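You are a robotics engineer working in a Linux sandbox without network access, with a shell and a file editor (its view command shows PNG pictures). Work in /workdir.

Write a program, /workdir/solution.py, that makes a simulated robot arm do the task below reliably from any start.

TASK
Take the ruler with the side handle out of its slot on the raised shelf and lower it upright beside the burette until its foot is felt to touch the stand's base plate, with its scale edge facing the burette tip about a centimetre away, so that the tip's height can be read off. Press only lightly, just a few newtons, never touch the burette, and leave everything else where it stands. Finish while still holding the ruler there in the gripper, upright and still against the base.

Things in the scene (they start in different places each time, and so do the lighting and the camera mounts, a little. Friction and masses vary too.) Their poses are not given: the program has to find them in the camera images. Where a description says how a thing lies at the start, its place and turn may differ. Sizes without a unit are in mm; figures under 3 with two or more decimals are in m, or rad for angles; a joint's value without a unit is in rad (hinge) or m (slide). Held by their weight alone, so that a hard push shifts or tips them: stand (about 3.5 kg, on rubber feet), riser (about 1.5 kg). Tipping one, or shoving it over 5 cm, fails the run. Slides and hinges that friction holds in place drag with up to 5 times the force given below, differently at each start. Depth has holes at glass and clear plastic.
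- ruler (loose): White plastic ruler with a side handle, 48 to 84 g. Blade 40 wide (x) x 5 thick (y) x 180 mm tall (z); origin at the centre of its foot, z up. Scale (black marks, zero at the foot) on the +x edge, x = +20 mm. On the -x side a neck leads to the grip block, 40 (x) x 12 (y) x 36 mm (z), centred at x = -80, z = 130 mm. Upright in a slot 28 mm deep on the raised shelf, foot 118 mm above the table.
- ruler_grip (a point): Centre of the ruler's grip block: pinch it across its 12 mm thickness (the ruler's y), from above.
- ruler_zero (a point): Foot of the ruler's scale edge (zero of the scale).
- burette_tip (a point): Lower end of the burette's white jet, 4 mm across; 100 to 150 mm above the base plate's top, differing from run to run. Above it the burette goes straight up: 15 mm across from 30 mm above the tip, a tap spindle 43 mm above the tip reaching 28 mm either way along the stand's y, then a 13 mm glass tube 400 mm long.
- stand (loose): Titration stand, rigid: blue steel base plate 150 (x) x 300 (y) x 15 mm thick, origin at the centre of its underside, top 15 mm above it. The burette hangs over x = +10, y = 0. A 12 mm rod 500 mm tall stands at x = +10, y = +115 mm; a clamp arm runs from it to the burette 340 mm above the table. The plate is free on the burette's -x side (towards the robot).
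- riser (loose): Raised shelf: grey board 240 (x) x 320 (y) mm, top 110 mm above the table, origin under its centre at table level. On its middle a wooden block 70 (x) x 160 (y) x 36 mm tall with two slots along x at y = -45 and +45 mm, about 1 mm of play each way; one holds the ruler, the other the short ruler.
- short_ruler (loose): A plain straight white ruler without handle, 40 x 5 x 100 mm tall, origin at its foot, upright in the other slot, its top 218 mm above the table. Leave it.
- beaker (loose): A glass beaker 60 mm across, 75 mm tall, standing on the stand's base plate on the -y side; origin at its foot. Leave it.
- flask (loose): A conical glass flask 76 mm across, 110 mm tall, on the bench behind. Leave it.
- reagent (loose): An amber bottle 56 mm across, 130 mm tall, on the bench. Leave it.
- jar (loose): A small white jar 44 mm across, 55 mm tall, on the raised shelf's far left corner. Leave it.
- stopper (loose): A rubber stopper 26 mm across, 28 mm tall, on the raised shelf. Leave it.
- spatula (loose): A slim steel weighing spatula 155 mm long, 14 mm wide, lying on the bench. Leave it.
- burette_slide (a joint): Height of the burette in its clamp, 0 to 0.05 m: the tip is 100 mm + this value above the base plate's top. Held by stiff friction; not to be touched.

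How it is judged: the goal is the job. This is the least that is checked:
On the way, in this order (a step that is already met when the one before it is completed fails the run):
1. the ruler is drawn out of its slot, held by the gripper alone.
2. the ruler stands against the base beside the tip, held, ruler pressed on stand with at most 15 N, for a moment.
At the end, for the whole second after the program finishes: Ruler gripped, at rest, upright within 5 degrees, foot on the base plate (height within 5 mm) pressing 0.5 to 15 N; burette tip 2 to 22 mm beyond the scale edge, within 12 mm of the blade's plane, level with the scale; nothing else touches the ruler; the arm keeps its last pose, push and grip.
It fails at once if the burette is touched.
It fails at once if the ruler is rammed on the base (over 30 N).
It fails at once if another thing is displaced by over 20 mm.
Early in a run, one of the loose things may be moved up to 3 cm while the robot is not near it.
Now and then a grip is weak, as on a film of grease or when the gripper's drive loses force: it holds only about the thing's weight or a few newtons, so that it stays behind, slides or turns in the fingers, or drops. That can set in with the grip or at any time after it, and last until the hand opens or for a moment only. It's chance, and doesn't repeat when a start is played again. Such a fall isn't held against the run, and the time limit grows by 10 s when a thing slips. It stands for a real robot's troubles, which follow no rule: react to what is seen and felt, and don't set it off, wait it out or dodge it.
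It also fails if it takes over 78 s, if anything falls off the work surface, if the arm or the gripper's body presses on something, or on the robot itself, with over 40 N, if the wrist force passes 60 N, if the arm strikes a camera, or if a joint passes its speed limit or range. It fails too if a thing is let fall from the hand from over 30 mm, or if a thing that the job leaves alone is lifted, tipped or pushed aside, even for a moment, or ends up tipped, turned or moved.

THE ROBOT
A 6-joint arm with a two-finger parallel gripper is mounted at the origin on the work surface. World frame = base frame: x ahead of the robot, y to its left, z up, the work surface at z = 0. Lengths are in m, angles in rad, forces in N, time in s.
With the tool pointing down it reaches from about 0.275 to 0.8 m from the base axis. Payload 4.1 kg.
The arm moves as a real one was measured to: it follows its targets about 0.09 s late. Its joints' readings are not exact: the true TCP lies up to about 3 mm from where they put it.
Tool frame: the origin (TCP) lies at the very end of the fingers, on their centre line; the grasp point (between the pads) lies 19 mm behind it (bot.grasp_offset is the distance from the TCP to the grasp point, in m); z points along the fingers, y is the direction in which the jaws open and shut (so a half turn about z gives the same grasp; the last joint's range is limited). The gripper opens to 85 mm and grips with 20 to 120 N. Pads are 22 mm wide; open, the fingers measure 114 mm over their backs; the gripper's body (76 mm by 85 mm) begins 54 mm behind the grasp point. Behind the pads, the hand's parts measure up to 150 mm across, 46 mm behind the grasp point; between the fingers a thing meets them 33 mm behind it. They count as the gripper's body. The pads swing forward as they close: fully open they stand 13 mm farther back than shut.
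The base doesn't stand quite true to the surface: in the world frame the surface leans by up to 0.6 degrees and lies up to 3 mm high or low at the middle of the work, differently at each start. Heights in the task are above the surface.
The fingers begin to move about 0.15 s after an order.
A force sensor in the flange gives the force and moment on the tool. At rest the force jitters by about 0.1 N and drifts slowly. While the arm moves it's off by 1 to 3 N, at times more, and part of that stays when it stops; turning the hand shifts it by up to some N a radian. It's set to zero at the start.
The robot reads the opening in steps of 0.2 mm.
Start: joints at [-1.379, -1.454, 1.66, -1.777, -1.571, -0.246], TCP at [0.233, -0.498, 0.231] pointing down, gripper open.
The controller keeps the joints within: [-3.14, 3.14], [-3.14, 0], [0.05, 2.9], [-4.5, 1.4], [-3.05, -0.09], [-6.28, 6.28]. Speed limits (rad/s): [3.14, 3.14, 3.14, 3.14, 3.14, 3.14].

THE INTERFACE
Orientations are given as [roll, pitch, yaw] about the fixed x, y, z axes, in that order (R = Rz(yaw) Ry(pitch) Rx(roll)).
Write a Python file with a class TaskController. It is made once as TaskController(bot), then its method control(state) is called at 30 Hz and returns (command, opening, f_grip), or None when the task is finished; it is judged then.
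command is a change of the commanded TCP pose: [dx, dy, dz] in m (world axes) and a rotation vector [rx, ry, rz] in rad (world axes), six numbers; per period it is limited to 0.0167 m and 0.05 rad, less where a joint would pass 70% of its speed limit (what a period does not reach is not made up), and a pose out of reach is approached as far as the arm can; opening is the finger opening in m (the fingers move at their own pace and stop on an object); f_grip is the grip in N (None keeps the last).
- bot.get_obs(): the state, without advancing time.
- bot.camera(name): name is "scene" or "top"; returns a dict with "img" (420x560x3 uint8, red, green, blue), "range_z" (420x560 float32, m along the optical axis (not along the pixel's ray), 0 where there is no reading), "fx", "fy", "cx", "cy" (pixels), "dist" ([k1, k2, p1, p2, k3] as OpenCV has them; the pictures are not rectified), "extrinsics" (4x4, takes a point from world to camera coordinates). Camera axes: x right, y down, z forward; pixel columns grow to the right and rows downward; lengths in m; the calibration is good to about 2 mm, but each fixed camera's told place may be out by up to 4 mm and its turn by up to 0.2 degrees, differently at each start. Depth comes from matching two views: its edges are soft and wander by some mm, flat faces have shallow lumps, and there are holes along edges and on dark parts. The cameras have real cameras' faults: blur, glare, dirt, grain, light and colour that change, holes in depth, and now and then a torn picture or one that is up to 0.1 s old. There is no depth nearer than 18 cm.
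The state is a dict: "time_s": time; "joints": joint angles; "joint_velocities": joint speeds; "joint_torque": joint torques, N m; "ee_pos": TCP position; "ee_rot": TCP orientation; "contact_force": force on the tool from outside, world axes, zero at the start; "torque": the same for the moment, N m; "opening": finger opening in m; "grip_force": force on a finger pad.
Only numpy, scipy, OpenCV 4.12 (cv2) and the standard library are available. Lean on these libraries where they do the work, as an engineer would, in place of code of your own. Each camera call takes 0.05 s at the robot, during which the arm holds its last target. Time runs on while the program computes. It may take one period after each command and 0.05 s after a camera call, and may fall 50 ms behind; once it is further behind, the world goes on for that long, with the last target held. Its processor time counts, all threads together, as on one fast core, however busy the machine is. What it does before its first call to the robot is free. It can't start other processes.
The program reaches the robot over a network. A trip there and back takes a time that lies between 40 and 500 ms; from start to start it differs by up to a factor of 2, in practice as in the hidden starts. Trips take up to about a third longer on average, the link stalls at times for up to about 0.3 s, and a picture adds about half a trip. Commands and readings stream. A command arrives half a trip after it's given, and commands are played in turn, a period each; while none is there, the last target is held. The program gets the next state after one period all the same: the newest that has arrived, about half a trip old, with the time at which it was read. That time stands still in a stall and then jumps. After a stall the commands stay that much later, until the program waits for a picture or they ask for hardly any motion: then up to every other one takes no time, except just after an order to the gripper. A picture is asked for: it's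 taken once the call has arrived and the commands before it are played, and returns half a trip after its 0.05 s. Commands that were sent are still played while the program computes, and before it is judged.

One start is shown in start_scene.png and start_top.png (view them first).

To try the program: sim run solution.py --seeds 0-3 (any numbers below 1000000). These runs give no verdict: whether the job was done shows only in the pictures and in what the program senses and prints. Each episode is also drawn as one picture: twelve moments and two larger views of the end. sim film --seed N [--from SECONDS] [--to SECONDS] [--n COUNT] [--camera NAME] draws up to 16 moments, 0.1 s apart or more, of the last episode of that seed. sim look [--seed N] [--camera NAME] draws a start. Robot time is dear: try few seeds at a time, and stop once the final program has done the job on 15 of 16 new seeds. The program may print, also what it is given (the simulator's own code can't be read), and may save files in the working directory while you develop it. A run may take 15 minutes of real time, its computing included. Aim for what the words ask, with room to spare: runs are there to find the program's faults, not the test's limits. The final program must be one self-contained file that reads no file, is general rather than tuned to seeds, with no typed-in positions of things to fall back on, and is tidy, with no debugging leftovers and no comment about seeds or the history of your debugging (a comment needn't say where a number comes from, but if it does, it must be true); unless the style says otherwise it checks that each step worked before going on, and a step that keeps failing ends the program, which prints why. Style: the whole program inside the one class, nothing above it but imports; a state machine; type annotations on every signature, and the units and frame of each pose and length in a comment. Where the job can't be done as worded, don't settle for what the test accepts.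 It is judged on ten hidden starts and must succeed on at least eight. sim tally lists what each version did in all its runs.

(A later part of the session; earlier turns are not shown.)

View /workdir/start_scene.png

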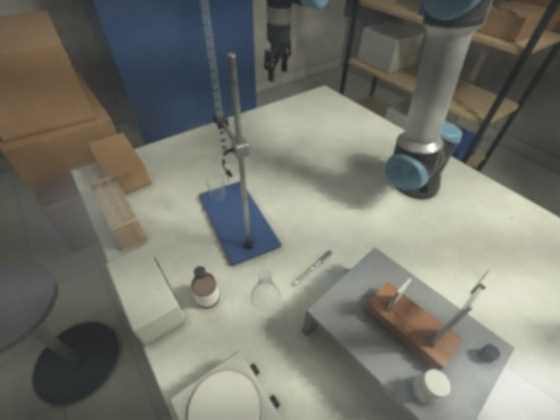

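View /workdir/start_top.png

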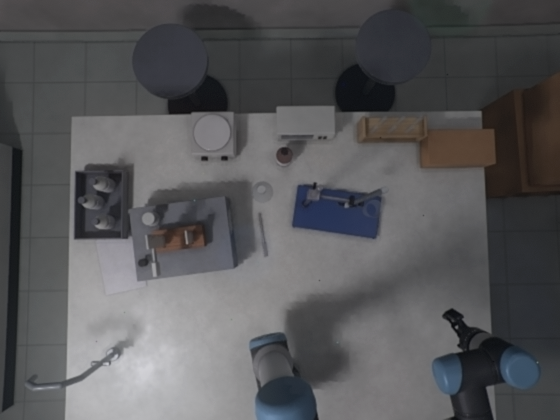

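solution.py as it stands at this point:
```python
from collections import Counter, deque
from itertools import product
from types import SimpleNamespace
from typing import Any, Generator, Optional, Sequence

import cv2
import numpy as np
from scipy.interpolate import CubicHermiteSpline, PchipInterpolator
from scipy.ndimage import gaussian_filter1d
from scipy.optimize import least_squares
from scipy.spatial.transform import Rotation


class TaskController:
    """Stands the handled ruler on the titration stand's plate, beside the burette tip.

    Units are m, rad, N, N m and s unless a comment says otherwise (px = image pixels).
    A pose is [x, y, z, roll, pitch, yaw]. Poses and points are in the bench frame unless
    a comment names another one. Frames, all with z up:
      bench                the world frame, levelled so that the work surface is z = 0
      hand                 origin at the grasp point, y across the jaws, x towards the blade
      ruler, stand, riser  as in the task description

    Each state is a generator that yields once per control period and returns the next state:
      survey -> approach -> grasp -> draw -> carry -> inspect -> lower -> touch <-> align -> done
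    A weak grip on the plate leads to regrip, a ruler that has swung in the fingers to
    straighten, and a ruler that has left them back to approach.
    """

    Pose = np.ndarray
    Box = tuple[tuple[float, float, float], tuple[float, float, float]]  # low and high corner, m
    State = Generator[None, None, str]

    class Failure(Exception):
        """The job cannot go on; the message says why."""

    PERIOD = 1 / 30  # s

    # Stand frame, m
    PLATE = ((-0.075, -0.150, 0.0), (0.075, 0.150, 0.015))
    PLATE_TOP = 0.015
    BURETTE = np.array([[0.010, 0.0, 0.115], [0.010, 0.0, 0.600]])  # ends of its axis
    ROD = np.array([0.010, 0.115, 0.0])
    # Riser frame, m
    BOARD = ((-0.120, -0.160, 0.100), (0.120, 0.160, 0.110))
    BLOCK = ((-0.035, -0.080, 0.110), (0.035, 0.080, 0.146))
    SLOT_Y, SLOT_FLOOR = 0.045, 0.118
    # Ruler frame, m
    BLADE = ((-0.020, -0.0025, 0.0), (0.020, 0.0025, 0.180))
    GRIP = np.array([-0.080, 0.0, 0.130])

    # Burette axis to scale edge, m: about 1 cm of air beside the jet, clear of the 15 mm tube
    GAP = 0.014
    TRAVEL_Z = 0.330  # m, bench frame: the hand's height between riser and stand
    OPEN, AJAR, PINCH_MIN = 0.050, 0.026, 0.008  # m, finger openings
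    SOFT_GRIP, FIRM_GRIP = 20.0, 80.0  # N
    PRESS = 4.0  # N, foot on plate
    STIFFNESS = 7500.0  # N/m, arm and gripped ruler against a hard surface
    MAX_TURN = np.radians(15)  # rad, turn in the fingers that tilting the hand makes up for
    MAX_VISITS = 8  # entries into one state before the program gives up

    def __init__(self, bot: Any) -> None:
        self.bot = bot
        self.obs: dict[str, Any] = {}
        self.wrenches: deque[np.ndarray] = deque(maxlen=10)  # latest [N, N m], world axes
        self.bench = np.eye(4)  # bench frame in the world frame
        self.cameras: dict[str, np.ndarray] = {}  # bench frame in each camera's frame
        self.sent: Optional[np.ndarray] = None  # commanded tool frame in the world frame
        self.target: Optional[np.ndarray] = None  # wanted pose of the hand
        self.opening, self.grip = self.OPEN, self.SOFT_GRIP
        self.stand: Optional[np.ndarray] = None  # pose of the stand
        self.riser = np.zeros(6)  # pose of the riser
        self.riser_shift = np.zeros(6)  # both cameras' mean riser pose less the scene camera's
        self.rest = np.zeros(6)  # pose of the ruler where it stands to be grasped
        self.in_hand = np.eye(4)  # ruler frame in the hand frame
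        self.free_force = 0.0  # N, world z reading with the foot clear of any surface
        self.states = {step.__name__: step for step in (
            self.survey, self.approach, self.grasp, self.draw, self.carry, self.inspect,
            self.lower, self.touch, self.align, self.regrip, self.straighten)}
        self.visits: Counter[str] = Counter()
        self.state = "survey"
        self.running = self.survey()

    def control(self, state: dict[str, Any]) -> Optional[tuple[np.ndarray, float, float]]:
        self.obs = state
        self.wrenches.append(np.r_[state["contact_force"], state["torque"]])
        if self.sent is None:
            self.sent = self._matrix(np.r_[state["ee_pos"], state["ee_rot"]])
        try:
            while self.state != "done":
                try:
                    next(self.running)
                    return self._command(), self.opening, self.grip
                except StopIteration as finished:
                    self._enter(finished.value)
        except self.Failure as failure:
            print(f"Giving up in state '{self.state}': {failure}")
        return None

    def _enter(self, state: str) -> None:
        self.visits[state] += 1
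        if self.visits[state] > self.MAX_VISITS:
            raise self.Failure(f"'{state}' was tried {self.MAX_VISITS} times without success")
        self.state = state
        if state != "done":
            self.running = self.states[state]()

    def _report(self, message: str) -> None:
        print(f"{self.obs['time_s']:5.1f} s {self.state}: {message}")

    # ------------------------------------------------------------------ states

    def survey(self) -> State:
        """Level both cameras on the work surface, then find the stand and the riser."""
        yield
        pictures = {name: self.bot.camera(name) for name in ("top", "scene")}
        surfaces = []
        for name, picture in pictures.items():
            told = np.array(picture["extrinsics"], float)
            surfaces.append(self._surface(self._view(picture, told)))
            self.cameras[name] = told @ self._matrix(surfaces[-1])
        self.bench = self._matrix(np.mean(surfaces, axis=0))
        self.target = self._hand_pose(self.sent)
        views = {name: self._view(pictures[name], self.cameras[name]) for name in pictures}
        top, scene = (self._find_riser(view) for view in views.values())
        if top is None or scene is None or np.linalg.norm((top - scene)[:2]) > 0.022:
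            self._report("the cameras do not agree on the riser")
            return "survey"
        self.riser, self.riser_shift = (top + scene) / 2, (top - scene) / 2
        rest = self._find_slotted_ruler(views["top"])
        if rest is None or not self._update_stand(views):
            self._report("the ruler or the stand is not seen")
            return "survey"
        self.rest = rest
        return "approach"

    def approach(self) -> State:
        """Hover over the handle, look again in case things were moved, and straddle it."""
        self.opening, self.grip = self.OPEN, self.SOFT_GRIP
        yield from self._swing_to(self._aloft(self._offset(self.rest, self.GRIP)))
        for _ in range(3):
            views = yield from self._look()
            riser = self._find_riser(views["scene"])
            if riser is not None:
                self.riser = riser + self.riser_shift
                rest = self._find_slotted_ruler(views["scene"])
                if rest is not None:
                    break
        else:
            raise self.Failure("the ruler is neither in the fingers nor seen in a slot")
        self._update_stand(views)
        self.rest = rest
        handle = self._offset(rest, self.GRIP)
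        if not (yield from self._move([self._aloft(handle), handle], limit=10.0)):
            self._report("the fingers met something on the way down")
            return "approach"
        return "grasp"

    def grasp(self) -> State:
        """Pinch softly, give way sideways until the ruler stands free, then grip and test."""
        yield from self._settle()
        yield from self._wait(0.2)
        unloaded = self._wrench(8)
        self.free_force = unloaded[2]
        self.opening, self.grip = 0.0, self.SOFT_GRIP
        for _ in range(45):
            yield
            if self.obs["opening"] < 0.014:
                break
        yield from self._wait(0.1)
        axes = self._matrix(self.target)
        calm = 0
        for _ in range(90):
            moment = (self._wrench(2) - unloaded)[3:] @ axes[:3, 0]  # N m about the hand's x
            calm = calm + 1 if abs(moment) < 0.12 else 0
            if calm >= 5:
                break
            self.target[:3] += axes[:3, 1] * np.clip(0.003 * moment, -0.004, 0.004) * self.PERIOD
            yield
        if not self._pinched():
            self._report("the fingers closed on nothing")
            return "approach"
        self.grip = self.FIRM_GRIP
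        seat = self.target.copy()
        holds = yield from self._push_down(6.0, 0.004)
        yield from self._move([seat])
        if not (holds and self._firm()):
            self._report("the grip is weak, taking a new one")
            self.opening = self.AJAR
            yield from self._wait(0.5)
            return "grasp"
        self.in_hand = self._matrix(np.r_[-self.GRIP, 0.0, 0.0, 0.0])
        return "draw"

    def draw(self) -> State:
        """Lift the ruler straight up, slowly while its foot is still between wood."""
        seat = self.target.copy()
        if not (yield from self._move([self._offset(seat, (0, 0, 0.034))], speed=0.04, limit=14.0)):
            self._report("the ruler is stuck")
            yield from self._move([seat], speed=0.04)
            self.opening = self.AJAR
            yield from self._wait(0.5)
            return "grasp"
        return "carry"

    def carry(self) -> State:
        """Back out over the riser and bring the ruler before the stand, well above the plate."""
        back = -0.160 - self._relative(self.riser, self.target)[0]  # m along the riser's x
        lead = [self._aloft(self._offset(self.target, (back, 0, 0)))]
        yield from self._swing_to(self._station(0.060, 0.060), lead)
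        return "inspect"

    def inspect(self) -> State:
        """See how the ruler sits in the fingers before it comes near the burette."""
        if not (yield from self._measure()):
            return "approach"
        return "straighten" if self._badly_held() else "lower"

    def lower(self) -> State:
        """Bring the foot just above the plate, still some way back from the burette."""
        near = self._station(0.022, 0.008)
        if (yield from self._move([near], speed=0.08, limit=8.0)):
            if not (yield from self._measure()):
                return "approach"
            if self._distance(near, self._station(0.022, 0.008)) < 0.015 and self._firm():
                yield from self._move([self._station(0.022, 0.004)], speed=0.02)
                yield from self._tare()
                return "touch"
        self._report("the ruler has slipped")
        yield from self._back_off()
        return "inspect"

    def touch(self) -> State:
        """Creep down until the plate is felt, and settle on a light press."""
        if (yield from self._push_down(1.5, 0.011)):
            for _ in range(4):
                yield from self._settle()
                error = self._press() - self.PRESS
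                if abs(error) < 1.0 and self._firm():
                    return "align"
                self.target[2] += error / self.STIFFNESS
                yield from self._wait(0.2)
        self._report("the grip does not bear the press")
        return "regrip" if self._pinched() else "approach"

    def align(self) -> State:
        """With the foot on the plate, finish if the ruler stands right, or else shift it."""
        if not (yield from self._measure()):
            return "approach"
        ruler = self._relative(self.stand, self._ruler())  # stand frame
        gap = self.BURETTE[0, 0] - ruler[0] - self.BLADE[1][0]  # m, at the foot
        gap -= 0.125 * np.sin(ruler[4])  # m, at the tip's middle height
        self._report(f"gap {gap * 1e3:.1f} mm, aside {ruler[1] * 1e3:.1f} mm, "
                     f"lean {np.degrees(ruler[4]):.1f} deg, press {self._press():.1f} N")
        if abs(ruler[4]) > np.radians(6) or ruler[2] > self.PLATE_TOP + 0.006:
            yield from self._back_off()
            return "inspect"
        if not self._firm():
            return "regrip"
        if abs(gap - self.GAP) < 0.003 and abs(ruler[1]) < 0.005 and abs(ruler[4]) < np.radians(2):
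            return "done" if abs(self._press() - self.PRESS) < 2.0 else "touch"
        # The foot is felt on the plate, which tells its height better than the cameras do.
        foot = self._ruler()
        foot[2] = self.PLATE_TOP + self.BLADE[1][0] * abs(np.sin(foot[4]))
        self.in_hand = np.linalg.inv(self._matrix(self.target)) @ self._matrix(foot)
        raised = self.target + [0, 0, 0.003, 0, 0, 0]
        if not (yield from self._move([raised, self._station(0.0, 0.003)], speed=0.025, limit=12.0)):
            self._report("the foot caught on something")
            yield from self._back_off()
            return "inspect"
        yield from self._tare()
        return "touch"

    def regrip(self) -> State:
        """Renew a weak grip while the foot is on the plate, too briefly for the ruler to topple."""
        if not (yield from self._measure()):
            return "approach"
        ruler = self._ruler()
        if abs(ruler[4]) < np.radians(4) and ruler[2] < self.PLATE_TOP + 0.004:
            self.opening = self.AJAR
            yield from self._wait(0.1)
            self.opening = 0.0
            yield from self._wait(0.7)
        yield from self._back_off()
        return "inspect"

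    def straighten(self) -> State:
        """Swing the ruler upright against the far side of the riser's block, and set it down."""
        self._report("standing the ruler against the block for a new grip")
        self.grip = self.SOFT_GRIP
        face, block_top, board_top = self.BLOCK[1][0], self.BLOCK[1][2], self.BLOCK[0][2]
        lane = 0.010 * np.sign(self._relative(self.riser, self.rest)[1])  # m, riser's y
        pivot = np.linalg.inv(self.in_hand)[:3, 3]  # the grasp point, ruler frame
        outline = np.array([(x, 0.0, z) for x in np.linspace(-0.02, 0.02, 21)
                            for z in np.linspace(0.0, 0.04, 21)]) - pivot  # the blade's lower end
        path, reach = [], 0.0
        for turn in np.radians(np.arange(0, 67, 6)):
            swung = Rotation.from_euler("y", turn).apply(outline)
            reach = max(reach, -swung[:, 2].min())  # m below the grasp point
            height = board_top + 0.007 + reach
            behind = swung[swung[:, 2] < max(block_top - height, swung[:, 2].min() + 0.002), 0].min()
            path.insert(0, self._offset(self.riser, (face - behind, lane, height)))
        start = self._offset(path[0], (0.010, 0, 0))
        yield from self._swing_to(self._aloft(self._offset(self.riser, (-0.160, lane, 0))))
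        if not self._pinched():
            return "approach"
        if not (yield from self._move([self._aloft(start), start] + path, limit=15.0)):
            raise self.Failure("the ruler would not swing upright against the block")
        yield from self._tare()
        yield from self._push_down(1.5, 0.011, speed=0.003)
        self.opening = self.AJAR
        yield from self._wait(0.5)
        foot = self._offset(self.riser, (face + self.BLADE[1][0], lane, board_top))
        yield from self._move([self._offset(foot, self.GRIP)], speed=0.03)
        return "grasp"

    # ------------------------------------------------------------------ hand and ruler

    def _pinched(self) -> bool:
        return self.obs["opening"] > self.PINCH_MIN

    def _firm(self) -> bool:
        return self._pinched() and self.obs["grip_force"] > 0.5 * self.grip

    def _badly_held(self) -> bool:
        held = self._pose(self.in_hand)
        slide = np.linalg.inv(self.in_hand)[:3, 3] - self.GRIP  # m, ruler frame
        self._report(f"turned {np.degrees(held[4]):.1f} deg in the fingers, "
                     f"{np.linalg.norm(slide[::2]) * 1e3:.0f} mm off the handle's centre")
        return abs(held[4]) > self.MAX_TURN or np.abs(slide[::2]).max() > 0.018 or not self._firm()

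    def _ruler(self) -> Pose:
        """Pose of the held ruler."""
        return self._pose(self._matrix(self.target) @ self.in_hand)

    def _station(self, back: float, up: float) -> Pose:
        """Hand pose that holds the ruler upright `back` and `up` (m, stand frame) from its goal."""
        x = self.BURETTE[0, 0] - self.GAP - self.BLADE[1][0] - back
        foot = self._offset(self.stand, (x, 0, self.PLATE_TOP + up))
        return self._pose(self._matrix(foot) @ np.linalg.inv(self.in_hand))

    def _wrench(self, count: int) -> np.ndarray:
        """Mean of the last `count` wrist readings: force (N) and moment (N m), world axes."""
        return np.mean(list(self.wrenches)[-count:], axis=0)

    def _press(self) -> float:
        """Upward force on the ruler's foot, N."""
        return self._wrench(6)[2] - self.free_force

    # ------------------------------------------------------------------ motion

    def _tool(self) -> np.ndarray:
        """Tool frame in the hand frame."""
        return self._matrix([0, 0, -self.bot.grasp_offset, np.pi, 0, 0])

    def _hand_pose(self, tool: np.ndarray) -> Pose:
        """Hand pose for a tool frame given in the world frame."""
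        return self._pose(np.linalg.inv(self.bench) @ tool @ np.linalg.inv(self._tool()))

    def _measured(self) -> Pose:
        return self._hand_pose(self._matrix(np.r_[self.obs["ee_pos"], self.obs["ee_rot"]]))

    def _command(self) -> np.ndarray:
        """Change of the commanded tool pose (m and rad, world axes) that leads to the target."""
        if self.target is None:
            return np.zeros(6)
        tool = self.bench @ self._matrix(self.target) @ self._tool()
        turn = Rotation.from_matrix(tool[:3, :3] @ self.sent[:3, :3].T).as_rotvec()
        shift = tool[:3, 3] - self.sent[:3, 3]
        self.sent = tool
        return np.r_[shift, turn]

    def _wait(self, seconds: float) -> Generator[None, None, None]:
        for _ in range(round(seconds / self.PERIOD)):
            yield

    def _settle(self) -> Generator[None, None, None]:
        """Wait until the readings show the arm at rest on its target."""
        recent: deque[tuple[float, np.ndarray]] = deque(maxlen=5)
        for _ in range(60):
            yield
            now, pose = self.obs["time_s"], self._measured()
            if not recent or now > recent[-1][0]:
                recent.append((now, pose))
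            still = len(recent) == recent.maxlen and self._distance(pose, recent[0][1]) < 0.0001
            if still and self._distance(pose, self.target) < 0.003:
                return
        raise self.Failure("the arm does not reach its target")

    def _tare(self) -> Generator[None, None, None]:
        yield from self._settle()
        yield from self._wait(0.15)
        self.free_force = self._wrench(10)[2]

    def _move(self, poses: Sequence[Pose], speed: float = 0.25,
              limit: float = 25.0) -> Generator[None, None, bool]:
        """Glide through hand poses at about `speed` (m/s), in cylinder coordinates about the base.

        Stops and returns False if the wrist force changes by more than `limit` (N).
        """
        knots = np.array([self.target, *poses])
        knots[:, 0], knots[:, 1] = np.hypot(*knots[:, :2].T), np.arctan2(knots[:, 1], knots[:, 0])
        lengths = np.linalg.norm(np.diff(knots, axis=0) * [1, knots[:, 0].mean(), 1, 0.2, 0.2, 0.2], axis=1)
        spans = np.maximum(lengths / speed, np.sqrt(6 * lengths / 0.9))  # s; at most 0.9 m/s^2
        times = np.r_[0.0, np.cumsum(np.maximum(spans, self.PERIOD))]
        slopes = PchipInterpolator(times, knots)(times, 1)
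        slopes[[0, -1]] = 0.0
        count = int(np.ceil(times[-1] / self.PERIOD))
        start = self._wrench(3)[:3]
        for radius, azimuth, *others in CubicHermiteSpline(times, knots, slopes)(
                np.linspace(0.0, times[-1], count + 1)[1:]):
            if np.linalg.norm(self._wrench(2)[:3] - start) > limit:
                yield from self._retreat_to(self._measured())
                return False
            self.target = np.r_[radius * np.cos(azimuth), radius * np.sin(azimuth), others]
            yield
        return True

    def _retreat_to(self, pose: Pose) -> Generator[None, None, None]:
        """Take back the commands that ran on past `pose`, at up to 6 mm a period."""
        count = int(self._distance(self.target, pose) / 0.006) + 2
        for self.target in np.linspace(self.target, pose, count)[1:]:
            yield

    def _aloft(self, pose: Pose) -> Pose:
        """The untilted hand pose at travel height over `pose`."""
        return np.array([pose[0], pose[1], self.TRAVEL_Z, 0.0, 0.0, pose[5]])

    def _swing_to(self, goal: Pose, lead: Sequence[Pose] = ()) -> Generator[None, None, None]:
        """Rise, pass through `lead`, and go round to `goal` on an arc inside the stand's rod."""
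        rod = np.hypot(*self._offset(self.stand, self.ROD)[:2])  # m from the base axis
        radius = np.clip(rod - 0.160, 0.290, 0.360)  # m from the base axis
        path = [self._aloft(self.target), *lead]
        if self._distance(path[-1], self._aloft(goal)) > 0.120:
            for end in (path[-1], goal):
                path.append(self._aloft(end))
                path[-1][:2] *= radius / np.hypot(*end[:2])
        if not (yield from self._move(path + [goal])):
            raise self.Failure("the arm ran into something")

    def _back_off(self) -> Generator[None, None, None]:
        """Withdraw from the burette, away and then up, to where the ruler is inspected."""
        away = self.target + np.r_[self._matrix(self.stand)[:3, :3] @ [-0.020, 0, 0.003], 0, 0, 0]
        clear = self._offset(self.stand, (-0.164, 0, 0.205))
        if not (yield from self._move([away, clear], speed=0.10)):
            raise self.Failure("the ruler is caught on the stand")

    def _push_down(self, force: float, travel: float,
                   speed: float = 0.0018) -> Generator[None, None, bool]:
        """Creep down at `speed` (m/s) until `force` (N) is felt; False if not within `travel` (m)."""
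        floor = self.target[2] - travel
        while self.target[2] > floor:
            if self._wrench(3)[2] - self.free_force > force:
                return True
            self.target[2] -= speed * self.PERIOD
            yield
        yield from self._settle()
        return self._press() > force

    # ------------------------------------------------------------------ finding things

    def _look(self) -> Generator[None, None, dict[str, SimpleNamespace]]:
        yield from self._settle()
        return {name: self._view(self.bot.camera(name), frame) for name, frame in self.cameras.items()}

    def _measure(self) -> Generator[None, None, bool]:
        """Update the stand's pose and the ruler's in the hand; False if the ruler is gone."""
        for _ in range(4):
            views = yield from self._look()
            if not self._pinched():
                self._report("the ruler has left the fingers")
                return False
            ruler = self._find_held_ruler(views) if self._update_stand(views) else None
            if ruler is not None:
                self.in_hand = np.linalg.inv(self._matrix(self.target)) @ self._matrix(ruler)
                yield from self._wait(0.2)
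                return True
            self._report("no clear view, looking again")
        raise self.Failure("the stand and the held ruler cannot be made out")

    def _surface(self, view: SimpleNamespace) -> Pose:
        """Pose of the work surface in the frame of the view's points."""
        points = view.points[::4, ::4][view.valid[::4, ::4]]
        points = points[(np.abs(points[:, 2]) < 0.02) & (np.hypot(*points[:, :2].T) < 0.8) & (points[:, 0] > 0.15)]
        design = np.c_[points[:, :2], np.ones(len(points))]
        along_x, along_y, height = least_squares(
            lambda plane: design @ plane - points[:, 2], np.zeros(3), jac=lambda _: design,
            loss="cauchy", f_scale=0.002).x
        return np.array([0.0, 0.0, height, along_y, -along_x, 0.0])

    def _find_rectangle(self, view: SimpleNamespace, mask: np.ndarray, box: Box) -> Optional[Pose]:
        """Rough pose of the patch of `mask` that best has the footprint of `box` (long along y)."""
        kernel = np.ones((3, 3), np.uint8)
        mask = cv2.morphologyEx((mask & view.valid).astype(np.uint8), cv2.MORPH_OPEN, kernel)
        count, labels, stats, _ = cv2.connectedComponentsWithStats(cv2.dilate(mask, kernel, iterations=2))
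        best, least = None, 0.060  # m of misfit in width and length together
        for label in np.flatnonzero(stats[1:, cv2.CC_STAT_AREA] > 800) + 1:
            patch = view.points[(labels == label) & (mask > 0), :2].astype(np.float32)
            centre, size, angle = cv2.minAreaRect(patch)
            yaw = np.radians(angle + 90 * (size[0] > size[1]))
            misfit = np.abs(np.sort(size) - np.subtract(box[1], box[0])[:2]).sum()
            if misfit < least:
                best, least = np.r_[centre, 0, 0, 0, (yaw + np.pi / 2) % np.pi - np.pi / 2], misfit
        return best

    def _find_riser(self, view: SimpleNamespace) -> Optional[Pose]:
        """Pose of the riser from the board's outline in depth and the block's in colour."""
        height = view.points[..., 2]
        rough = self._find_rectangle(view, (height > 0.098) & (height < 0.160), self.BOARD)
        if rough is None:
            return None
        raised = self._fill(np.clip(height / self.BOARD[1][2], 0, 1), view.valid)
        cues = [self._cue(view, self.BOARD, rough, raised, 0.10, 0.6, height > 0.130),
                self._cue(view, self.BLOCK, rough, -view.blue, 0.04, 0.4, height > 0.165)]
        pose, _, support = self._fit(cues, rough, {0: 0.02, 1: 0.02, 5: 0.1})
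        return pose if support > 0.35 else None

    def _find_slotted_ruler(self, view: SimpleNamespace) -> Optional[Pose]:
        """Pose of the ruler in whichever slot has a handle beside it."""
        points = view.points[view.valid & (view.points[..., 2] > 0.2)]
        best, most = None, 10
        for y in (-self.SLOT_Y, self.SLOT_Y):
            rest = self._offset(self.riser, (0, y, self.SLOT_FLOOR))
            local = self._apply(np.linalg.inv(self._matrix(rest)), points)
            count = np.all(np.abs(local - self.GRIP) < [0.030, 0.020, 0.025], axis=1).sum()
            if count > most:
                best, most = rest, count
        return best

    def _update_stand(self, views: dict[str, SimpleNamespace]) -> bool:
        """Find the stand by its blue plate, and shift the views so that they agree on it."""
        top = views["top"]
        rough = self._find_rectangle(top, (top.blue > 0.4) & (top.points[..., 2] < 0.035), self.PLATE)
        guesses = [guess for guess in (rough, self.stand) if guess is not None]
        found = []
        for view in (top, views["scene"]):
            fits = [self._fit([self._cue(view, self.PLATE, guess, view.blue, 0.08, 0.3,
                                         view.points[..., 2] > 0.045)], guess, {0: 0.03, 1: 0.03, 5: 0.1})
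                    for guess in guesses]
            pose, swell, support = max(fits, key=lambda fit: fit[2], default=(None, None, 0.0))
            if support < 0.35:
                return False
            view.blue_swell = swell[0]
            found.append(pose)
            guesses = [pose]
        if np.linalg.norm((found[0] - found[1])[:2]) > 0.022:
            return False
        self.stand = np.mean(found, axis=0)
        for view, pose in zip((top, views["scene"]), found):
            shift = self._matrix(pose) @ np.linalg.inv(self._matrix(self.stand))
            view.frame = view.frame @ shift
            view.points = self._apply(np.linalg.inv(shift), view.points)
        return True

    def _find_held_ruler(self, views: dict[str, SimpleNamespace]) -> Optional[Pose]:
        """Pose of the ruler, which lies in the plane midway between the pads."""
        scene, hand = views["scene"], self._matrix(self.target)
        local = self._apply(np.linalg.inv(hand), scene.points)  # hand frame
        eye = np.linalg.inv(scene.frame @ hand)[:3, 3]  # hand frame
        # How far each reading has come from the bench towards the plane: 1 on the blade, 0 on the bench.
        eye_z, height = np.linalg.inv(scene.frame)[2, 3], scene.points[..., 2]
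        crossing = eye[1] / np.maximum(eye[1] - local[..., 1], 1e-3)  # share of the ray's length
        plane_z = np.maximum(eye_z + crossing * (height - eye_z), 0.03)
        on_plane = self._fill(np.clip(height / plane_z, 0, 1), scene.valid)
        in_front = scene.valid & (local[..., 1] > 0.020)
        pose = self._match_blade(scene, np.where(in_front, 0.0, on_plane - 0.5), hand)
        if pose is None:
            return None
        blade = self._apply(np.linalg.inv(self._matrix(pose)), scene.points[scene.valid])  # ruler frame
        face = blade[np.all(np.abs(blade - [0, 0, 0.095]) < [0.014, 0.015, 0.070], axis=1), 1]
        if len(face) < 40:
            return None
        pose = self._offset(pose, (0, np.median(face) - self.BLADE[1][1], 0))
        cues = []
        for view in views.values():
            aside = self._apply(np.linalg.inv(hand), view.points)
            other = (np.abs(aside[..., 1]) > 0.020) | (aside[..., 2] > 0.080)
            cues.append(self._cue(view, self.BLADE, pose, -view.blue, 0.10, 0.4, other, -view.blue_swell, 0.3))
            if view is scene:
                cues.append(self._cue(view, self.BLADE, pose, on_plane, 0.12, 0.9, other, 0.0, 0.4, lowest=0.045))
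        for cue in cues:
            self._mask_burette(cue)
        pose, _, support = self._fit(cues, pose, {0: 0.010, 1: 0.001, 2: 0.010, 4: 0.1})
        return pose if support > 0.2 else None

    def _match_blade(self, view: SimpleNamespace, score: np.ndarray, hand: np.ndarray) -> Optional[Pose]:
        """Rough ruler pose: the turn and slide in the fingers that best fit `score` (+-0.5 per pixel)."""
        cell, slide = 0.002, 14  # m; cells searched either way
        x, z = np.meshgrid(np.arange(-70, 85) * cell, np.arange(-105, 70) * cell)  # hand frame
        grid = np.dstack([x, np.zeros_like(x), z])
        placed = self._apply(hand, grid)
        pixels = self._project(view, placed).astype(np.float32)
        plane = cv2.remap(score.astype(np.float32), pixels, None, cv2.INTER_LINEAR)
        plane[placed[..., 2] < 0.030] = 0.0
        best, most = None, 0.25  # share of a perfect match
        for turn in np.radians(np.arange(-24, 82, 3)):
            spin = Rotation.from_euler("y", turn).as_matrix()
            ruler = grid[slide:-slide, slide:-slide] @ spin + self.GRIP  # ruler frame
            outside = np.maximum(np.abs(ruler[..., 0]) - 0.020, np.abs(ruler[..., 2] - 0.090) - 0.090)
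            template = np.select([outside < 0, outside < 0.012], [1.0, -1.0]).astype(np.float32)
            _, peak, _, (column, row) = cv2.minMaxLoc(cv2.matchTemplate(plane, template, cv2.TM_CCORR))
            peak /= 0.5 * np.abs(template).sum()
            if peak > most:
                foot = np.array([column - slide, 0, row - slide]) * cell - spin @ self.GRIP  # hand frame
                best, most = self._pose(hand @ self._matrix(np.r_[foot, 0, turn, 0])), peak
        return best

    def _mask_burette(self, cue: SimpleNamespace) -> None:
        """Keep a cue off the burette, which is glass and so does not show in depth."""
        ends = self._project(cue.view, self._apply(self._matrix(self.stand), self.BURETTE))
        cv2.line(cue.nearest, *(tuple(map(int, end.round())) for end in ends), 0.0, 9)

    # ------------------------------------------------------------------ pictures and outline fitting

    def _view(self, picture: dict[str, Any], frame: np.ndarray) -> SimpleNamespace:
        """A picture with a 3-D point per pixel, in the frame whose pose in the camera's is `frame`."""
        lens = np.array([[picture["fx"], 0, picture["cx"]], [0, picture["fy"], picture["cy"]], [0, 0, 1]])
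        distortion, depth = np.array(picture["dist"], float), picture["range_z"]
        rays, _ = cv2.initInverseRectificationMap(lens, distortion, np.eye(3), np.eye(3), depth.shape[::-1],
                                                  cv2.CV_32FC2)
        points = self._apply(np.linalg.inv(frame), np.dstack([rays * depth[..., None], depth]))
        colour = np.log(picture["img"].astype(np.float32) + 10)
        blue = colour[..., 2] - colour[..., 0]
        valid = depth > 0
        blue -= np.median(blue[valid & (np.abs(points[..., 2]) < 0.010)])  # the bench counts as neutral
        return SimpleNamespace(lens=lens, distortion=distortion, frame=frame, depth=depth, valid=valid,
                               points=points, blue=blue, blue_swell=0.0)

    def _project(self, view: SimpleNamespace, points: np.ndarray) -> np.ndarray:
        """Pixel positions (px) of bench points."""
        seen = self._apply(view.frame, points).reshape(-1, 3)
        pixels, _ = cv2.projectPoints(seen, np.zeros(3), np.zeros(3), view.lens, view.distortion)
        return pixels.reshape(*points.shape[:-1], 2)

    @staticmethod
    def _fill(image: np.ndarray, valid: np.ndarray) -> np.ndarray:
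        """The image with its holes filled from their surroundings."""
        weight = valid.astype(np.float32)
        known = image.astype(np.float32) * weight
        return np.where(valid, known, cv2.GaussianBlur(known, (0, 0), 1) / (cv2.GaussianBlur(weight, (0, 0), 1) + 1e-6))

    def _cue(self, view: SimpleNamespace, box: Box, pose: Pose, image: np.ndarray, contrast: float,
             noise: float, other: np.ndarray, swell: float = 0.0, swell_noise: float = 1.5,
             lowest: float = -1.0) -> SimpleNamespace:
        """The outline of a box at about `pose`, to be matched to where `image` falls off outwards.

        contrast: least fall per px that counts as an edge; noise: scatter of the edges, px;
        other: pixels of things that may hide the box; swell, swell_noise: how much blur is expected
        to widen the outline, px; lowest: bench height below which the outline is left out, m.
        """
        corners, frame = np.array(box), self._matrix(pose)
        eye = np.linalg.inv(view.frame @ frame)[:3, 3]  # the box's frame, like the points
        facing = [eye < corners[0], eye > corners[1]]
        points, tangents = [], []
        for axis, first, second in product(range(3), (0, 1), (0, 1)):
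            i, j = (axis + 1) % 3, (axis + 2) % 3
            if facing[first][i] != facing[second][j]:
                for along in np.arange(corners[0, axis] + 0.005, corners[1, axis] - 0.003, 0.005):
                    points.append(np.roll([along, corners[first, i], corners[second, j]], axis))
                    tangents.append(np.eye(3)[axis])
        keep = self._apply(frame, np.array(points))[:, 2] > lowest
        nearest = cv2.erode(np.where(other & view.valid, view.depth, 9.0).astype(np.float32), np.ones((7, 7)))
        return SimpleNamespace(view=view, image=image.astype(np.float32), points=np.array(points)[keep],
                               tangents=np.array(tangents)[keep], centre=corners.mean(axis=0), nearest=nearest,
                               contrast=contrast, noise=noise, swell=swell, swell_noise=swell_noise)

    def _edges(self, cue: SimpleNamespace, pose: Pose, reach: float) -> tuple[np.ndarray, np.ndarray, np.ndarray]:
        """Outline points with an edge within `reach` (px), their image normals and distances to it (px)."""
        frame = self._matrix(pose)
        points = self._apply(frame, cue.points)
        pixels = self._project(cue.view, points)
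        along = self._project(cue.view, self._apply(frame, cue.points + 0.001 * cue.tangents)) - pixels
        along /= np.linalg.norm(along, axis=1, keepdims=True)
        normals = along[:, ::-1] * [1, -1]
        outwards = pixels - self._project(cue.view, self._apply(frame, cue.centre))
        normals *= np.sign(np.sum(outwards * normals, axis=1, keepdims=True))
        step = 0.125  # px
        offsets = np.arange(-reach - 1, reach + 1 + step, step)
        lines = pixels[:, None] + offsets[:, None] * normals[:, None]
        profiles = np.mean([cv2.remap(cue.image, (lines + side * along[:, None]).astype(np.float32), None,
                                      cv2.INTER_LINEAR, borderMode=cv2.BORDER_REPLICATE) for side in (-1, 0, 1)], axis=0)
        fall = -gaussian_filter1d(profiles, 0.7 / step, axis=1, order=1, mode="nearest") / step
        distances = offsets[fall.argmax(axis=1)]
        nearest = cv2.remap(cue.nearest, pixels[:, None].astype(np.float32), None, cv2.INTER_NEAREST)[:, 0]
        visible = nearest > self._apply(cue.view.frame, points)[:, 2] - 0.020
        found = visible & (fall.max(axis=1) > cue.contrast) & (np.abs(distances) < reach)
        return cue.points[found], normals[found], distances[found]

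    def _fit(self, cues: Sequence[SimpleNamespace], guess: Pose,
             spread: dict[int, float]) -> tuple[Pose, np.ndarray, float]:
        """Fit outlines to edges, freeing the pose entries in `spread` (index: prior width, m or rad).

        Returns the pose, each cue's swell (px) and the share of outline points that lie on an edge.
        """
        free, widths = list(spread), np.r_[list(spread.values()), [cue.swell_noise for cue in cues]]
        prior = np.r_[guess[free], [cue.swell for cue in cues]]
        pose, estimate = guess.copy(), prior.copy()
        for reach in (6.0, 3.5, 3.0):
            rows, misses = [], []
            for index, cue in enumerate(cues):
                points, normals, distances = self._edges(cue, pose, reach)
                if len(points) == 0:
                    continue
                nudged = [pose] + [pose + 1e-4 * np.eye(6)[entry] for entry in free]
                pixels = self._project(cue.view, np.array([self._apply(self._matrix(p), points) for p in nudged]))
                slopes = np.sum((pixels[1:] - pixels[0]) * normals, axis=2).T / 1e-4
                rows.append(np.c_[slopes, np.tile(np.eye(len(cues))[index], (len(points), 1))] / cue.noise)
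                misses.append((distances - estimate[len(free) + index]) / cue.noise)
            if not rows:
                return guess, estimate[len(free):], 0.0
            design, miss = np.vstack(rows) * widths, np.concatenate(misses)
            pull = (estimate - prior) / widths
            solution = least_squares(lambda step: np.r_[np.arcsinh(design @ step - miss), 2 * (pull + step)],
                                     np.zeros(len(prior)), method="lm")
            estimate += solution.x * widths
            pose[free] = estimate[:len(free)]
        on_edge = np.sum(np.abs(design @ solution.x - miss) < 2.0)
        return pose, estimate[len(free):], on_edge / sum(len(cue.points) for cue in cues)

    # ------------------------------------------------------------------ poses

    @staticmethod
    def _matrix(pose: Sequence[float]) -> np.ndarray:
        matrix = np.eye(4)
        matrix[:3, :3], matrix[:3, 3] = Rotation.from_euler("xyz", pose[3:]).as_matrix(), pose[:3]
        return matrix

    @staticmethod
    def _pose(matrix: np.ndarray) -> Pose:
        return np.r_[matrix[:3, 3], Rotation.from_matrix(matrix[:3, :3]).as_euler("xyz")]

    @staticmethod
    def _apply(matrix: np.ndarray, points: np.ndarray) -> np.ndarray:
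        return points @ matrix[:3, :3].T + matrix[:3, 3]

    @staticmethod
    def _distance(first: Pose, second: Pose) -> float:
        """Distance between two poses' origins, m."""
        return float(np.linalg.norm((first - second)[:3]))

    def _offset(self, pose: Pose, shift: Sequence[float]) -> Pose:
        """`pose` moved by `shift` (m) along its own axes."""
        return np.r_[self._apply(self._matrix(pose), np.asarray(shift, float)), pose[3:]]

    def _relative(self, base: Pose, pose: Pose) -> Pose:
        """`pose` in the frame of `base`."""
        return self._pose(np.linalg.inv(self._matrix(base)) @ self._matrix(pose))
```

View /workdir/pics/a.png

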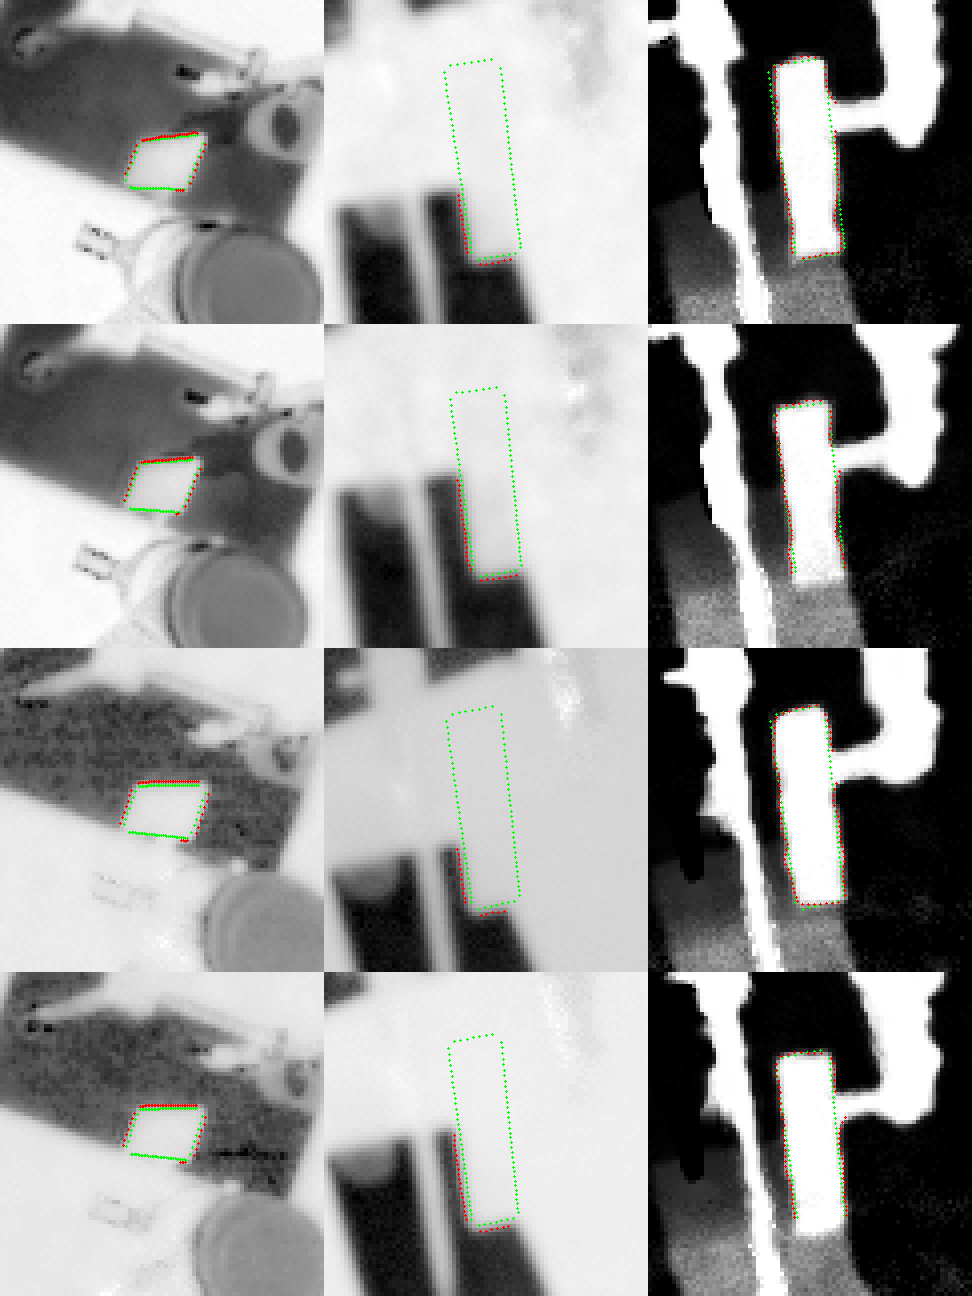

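```bash
cd /workdir; python3 - <<'E'
s=open('solution.py').read()
s=s.replace("ruler[2] > self.PLATE_TOP + 0.006","ruler[2] > self.PLATE_TOP + 0.010").replace("ruler[2] < self.PLATE_TOP + 0.004","ruler[2] < self.PLATE_TOP + 0.008")
open('solution.py','w').write(s)
E
cat > tail_log.py <<'E'

import pickle, time
Base=TaskController
class Rec:
    def __init__(s,bot,own): s.b=bot;s.own=own;s.grasp_offset=bot.grasp_offset
    def camera(s,n):
        k=s.b.camera(n);s.own.pics.append((n,k,s.own.state,None if s.own.target is None else s.own.target.copy()));return k
class Logged(Base):
    def __init__(s,bot): s.log=[];s.pics=[];super().__init__(Rec(bot,s));s.name='/workdir/d/r%d.pkl'%(time.time()*1000%1e8)
    def _enter(s,st): print('  %.1f -> %s'%(s.obs['time_s'],st));super()._enter(st)
    def _find_held_ruler(s,v):
        r=super()._find_held_ruler(v)
        if r is not None: print('     ruler/stand',(s._relative(s.stand,r)[:3]*1e3).round(1),'in hand',(s._relative(s.target,r)[:3]*1e3).round(1),np.degrees(s._relative(s.target,r)[4]).round(1),'hand z %.1f'%(s.target[2]*1e3))
        return r
    def control(s,st):
        r=super().control(st);s.log.append(dict(st,tag=s.state,cmd=None if s.target is None else s.target.copy()))
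        if r is None or len(s.log)%600==0: pickle.dump((s.log,s.pics if r is None else []),open(s.name,'wb'))
        if r is None: print(s.name,'stand',s.stand.round(3),'riser',s.riser.round(3))
        return r
TaskController=Logged
E
cat solution.py tail_log.py > dev.py; sim run dev.py --seeds 1,4,5
```

```text
seed 1: ran (39.19 s, 1.12 s of it while the program computed)
  peaks (forces smoothed over 0.04 s; joint_speed as a share of its limit): {'wrist_N': 9.76, 'joint_speed': 0.34}
  printed:
      0.0 -> approach
      8.6 -> grasp
      10.9 -> draw
      11.8 -> carry
      16.6 -> inspect
         ruler/stand [-90.1   3.8  71. ] in hand [  73.9    3.  -134. ] 4.5 hand z 205.0
     18.0 s inspect: turned 4.5 deg in the fingers, 5 mm off the handle's centre
      18.0 -> lower
         ruler/stand [-46.   -1.3  26.4] in hand [  74.1    2.1 -130.6] 1.0 hand z 150.8
      21.5 -> touch
      23.9 -> align
         ruler/stand [-45.5  -0.4  15.2] in hand [  74.6    1.6 -130.5] 1.2 hand z 144.4
     25.0 s align: gap 35.1 mm, aside -0.4 mm, lean 0.2 deg, press 5.1 N
      26.6 -> touch
      28.9 -> align
         ruler/stand [-18.9   0.9  17.7] in hand [  79.6    2.7 -128.3] -1.8 hand z 144.3
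     30.1 s align: gap 15.4 mm, aside 0.9 mm, lean -3.0 deg, press 3.6 N
      31.2 -> touch
      32.6 -> align
         ruler/stand [-27.2   0.1  17.8] in hand [  76.4    2.6 -128.3] 0.3 hand z 148.4
     33.7 s align: gap 12.8 mm, aside 0.1 mm, lean 2.0 deg, press 4.4 N
      34.8 -> touch
      36.7 -> align
         ruler/stand [-25.4  -0.7  15.8] in hand [  74.9    1.9 -129.8] 0.7 hand z 145.2
     37.7 s align: gap 14.6 mm, aside -0.7 mm, lean 0.4 deg, press 5.6 N
      37.7 -> done
    /workdir/d/r26355830.pkl stand [ 0.489 -0.218  0.     0.     0.     0.216] riser [0.552 0.197 0.    0.    0.    0.014]
seed 4: ran (32.31 s, 1.33 s of it while the program computed)
  peaks (forces smoothed over 0.04 s; joint_speed as a share of its limit): {'wrist_N': 10.63, 'joint_speed': 0.23}
  printed:
      0.0 -> approach
      8.7 -> grasp
      11.4 -> draw
      12.3 -> carry
      16.6 -> inspect
         ruler/stand [-86.7  -2.3  73.1] in hand [  77.3   -2.2 -131.9] -0.4 hand z 205.0
     18.1 s inspect: turned -0.4 deg in the fingers, 4 mm off the handle's centre
      18.1 -> lower
         ruler/stand [-50.2   1.6  27.9] in hand [  73.2   -0.9 -127. ] 1.5 hand z 155.4
      21.7 -> touch
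      22.8 -> align
         ruler/stand [-41.4  -1.4  16.1] in hand [  77.7   -2.1 -129.3] -0.4 hand z 143.3
     23.9 s align: gap 35.5 mm, aside -1.4 mm, lean -1.9 deg, press 4.0 N
      25.6 -> touch
      27.3 -> align
     27.5 s align: no clear view, looking again
     28.4 s align: no clear view, looking again
     29.3 s align: no clear view, looking again
     30.2 s align: no clear view, looking again
    Giving up in state 'align': the stand and the held ruler cannot be made out
    /workdir/d/r26355803.pkl stand [ 0.53  -0.244  0.     0.     0.    -0.344] riser [0.508 0.217 0.    0.    0.    0.456]
seed 5: ran (76.9 s, 2.88 s of it while the program computed)
  peaks (forces smoothed over 0.04 s; joint_speed as a share of its limit): {'wrist_N': 10.15, 'joint_speed': 0.24}
  printed:
      0.0 -> approach
      8.7 -> grasp
      11.6 -> draw
      12.5 -> carry
      17.0 -> inspect
         ruler/stand [-86.8  -2.1  76.9] in hand [  77.7   -2.3 -128.1] 0.4 hand z 205.0
     18.5 s inspect: turned 0.4 deg in the fingers, 3 mm off the handle's centre
      18.5 -> lower
         ruler/stand [-49.7  -0.   20.9] in hand [  73.8   -2.8 -130.2] 1.3 hand z 150.6
      21.6 -> touch
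      24.3 -> align
         ruler/stand [-43.5   0.8  18.6] in hand [  76.4   -1.9 -126.3] 0.5 hand z 143.2
     25.4 s align: gap 35.2 mm, aside 0.8 mm, lean -0.7 deg, press 4.8 N
      26.9 -> touch
      28.8 -> align
         ruler/stand [-21.5   0.8  34.6] in hand [  79.    -1.2 -110.3] -0.8 hand z 144.1
     29.8 s align: gap 14.5 mm, aside 0.8 mm, lean -1.4 deg, press 5.4 N
      30.9 -> inspect
         ruler/stand [-88.3  -2.1  76.4] in hand [  75.8   -2.2 -128.6] 1.1 hand z 205.0
     32.3 s inspect: turned 1.1 deg in the fingers, 3 mm off the handle's centre
      32.3 -> lower
         ruler/stand [-45.3   0.2  22.9] in hand [  76.4   -2.  -128.7] 0.2 hand z 150.1
      35.4 -> touch
      37.5 -> align
         ruler/stand [-46.9  -0.5  16.6] in hand [  75.4   -2.6 -128.1] 0.8 hand z 144.5
     38.6 s align: gap 35.4 mm, aside -0.5 mm, lean 0.7 deg, press 4.9 N
      40.2 -> touch
      41.8 -> align
         ruler/stand [-23.9   1.7  34.1] in hand [  75.8   -0.9 -110.9] 0.5 hand z 143.8
     42.8 s align: gap 14.6 mm, aside 1.7 mm, lean -0.3 deg, press 4.8 N
      43.9 -> inspect
         ruler/stand [-86.6  -1.8  77.1] in hand [  77.6   -2.1 -127.9] 0.1 hand z 205.0
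     45.3 s inspect: turned 0.1 deg in the fingers, 3 mm off the handle's centre
      45.3 -> lower
         ruler/stand [-47.4  -1.1  21.2] in hand [  76.1   -2.7 -129.7] 0.6 hand z 150.8
      48.3 -> touch
      50.8 -> align
         ruler/stand [-47.3  -0.   16.7] in hand [  74.9   -2.9 -128.1] 1.3 hand z 144.0
     51.9 s align: gap 35.6 mm, aside -0.0 mm, lean 0.8 deg, press 4.8 N
      53.5 -> touch
      55.1 -> align
         ruler/stand [-20.4   2.   33.6] in hand [  78.8   -0.9 -111.4] -0.4 hand z 143.1
     56.3 s align: gap 14.1 mm, aside 2.0 mm, lean -1.7 deg, press 5.3 N
      57.4 -> inspect
         ruler/stand [-87.7  -2.1  75.5] in hand [  76.4   -2.2 -129.5] 0.8 hand z 205.0
     58.7 s inspect: turned 0.8 deg in the fingers, 2 mm off the handle's centre
      58.7 -> lower
         ruler/stand [-46.9  -0.   22.8] in hand [  75.3   -2.4 -129.7] 1.0 hand z 151.3
      61.8 -> touch
      64.2 -> align
         ruler/stand [-44.6  -0.   17.3] in hand [  76.9   -2.4 -127.7] 0.3 hand z 143.6
     65.3 s align: gap 36.0 mm, aside -0.0 mm, lean -0.7 deg, press 4.8 N
      66.9 -> touch
      68.6 -> align
         ruler/stand [-23.2   3.1  41.4] in hand [  77.6    0.6 -103.4] -0.3 hand z 144.4
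     69.7 s align: gap 14.6 mm, aside 3.1 mm, lean -0.6 deg, press 5.0 N
      70.8 -> inspect
         ruler/stand [-87.8  -0.9  76.9] in hand [  76.4   -1.2 -128.1] 0.5 hand z 205.0
     72.3 s inspect: turned 0.5 deg in the fingers, 4 mm off the handle's centre
      72.3 -> lower
         ruler/stand [-47.9  -1.7  21.8] in hand [  74.4   -2.8 -129.2] 1.3 hand z 150.3
      75.5 -> touch
    Giving up in state 'lower': 'touch' was tried 8 times without success
    /workdir/d/r26355861.pkl stand [ 0.591 -0.172  0.     0.     0.    -0.215] riser [ 0.58   0.179  0.     0.     0.    -0.222]
seed 1 drawn, picture: /workdir/pics/film_12_1.png
seed 4 drawn, picture: /workdir/pics/film_12_4.png
seed 5 drawn, picture: /workdir/pics/film_12_5.png
3 run
```

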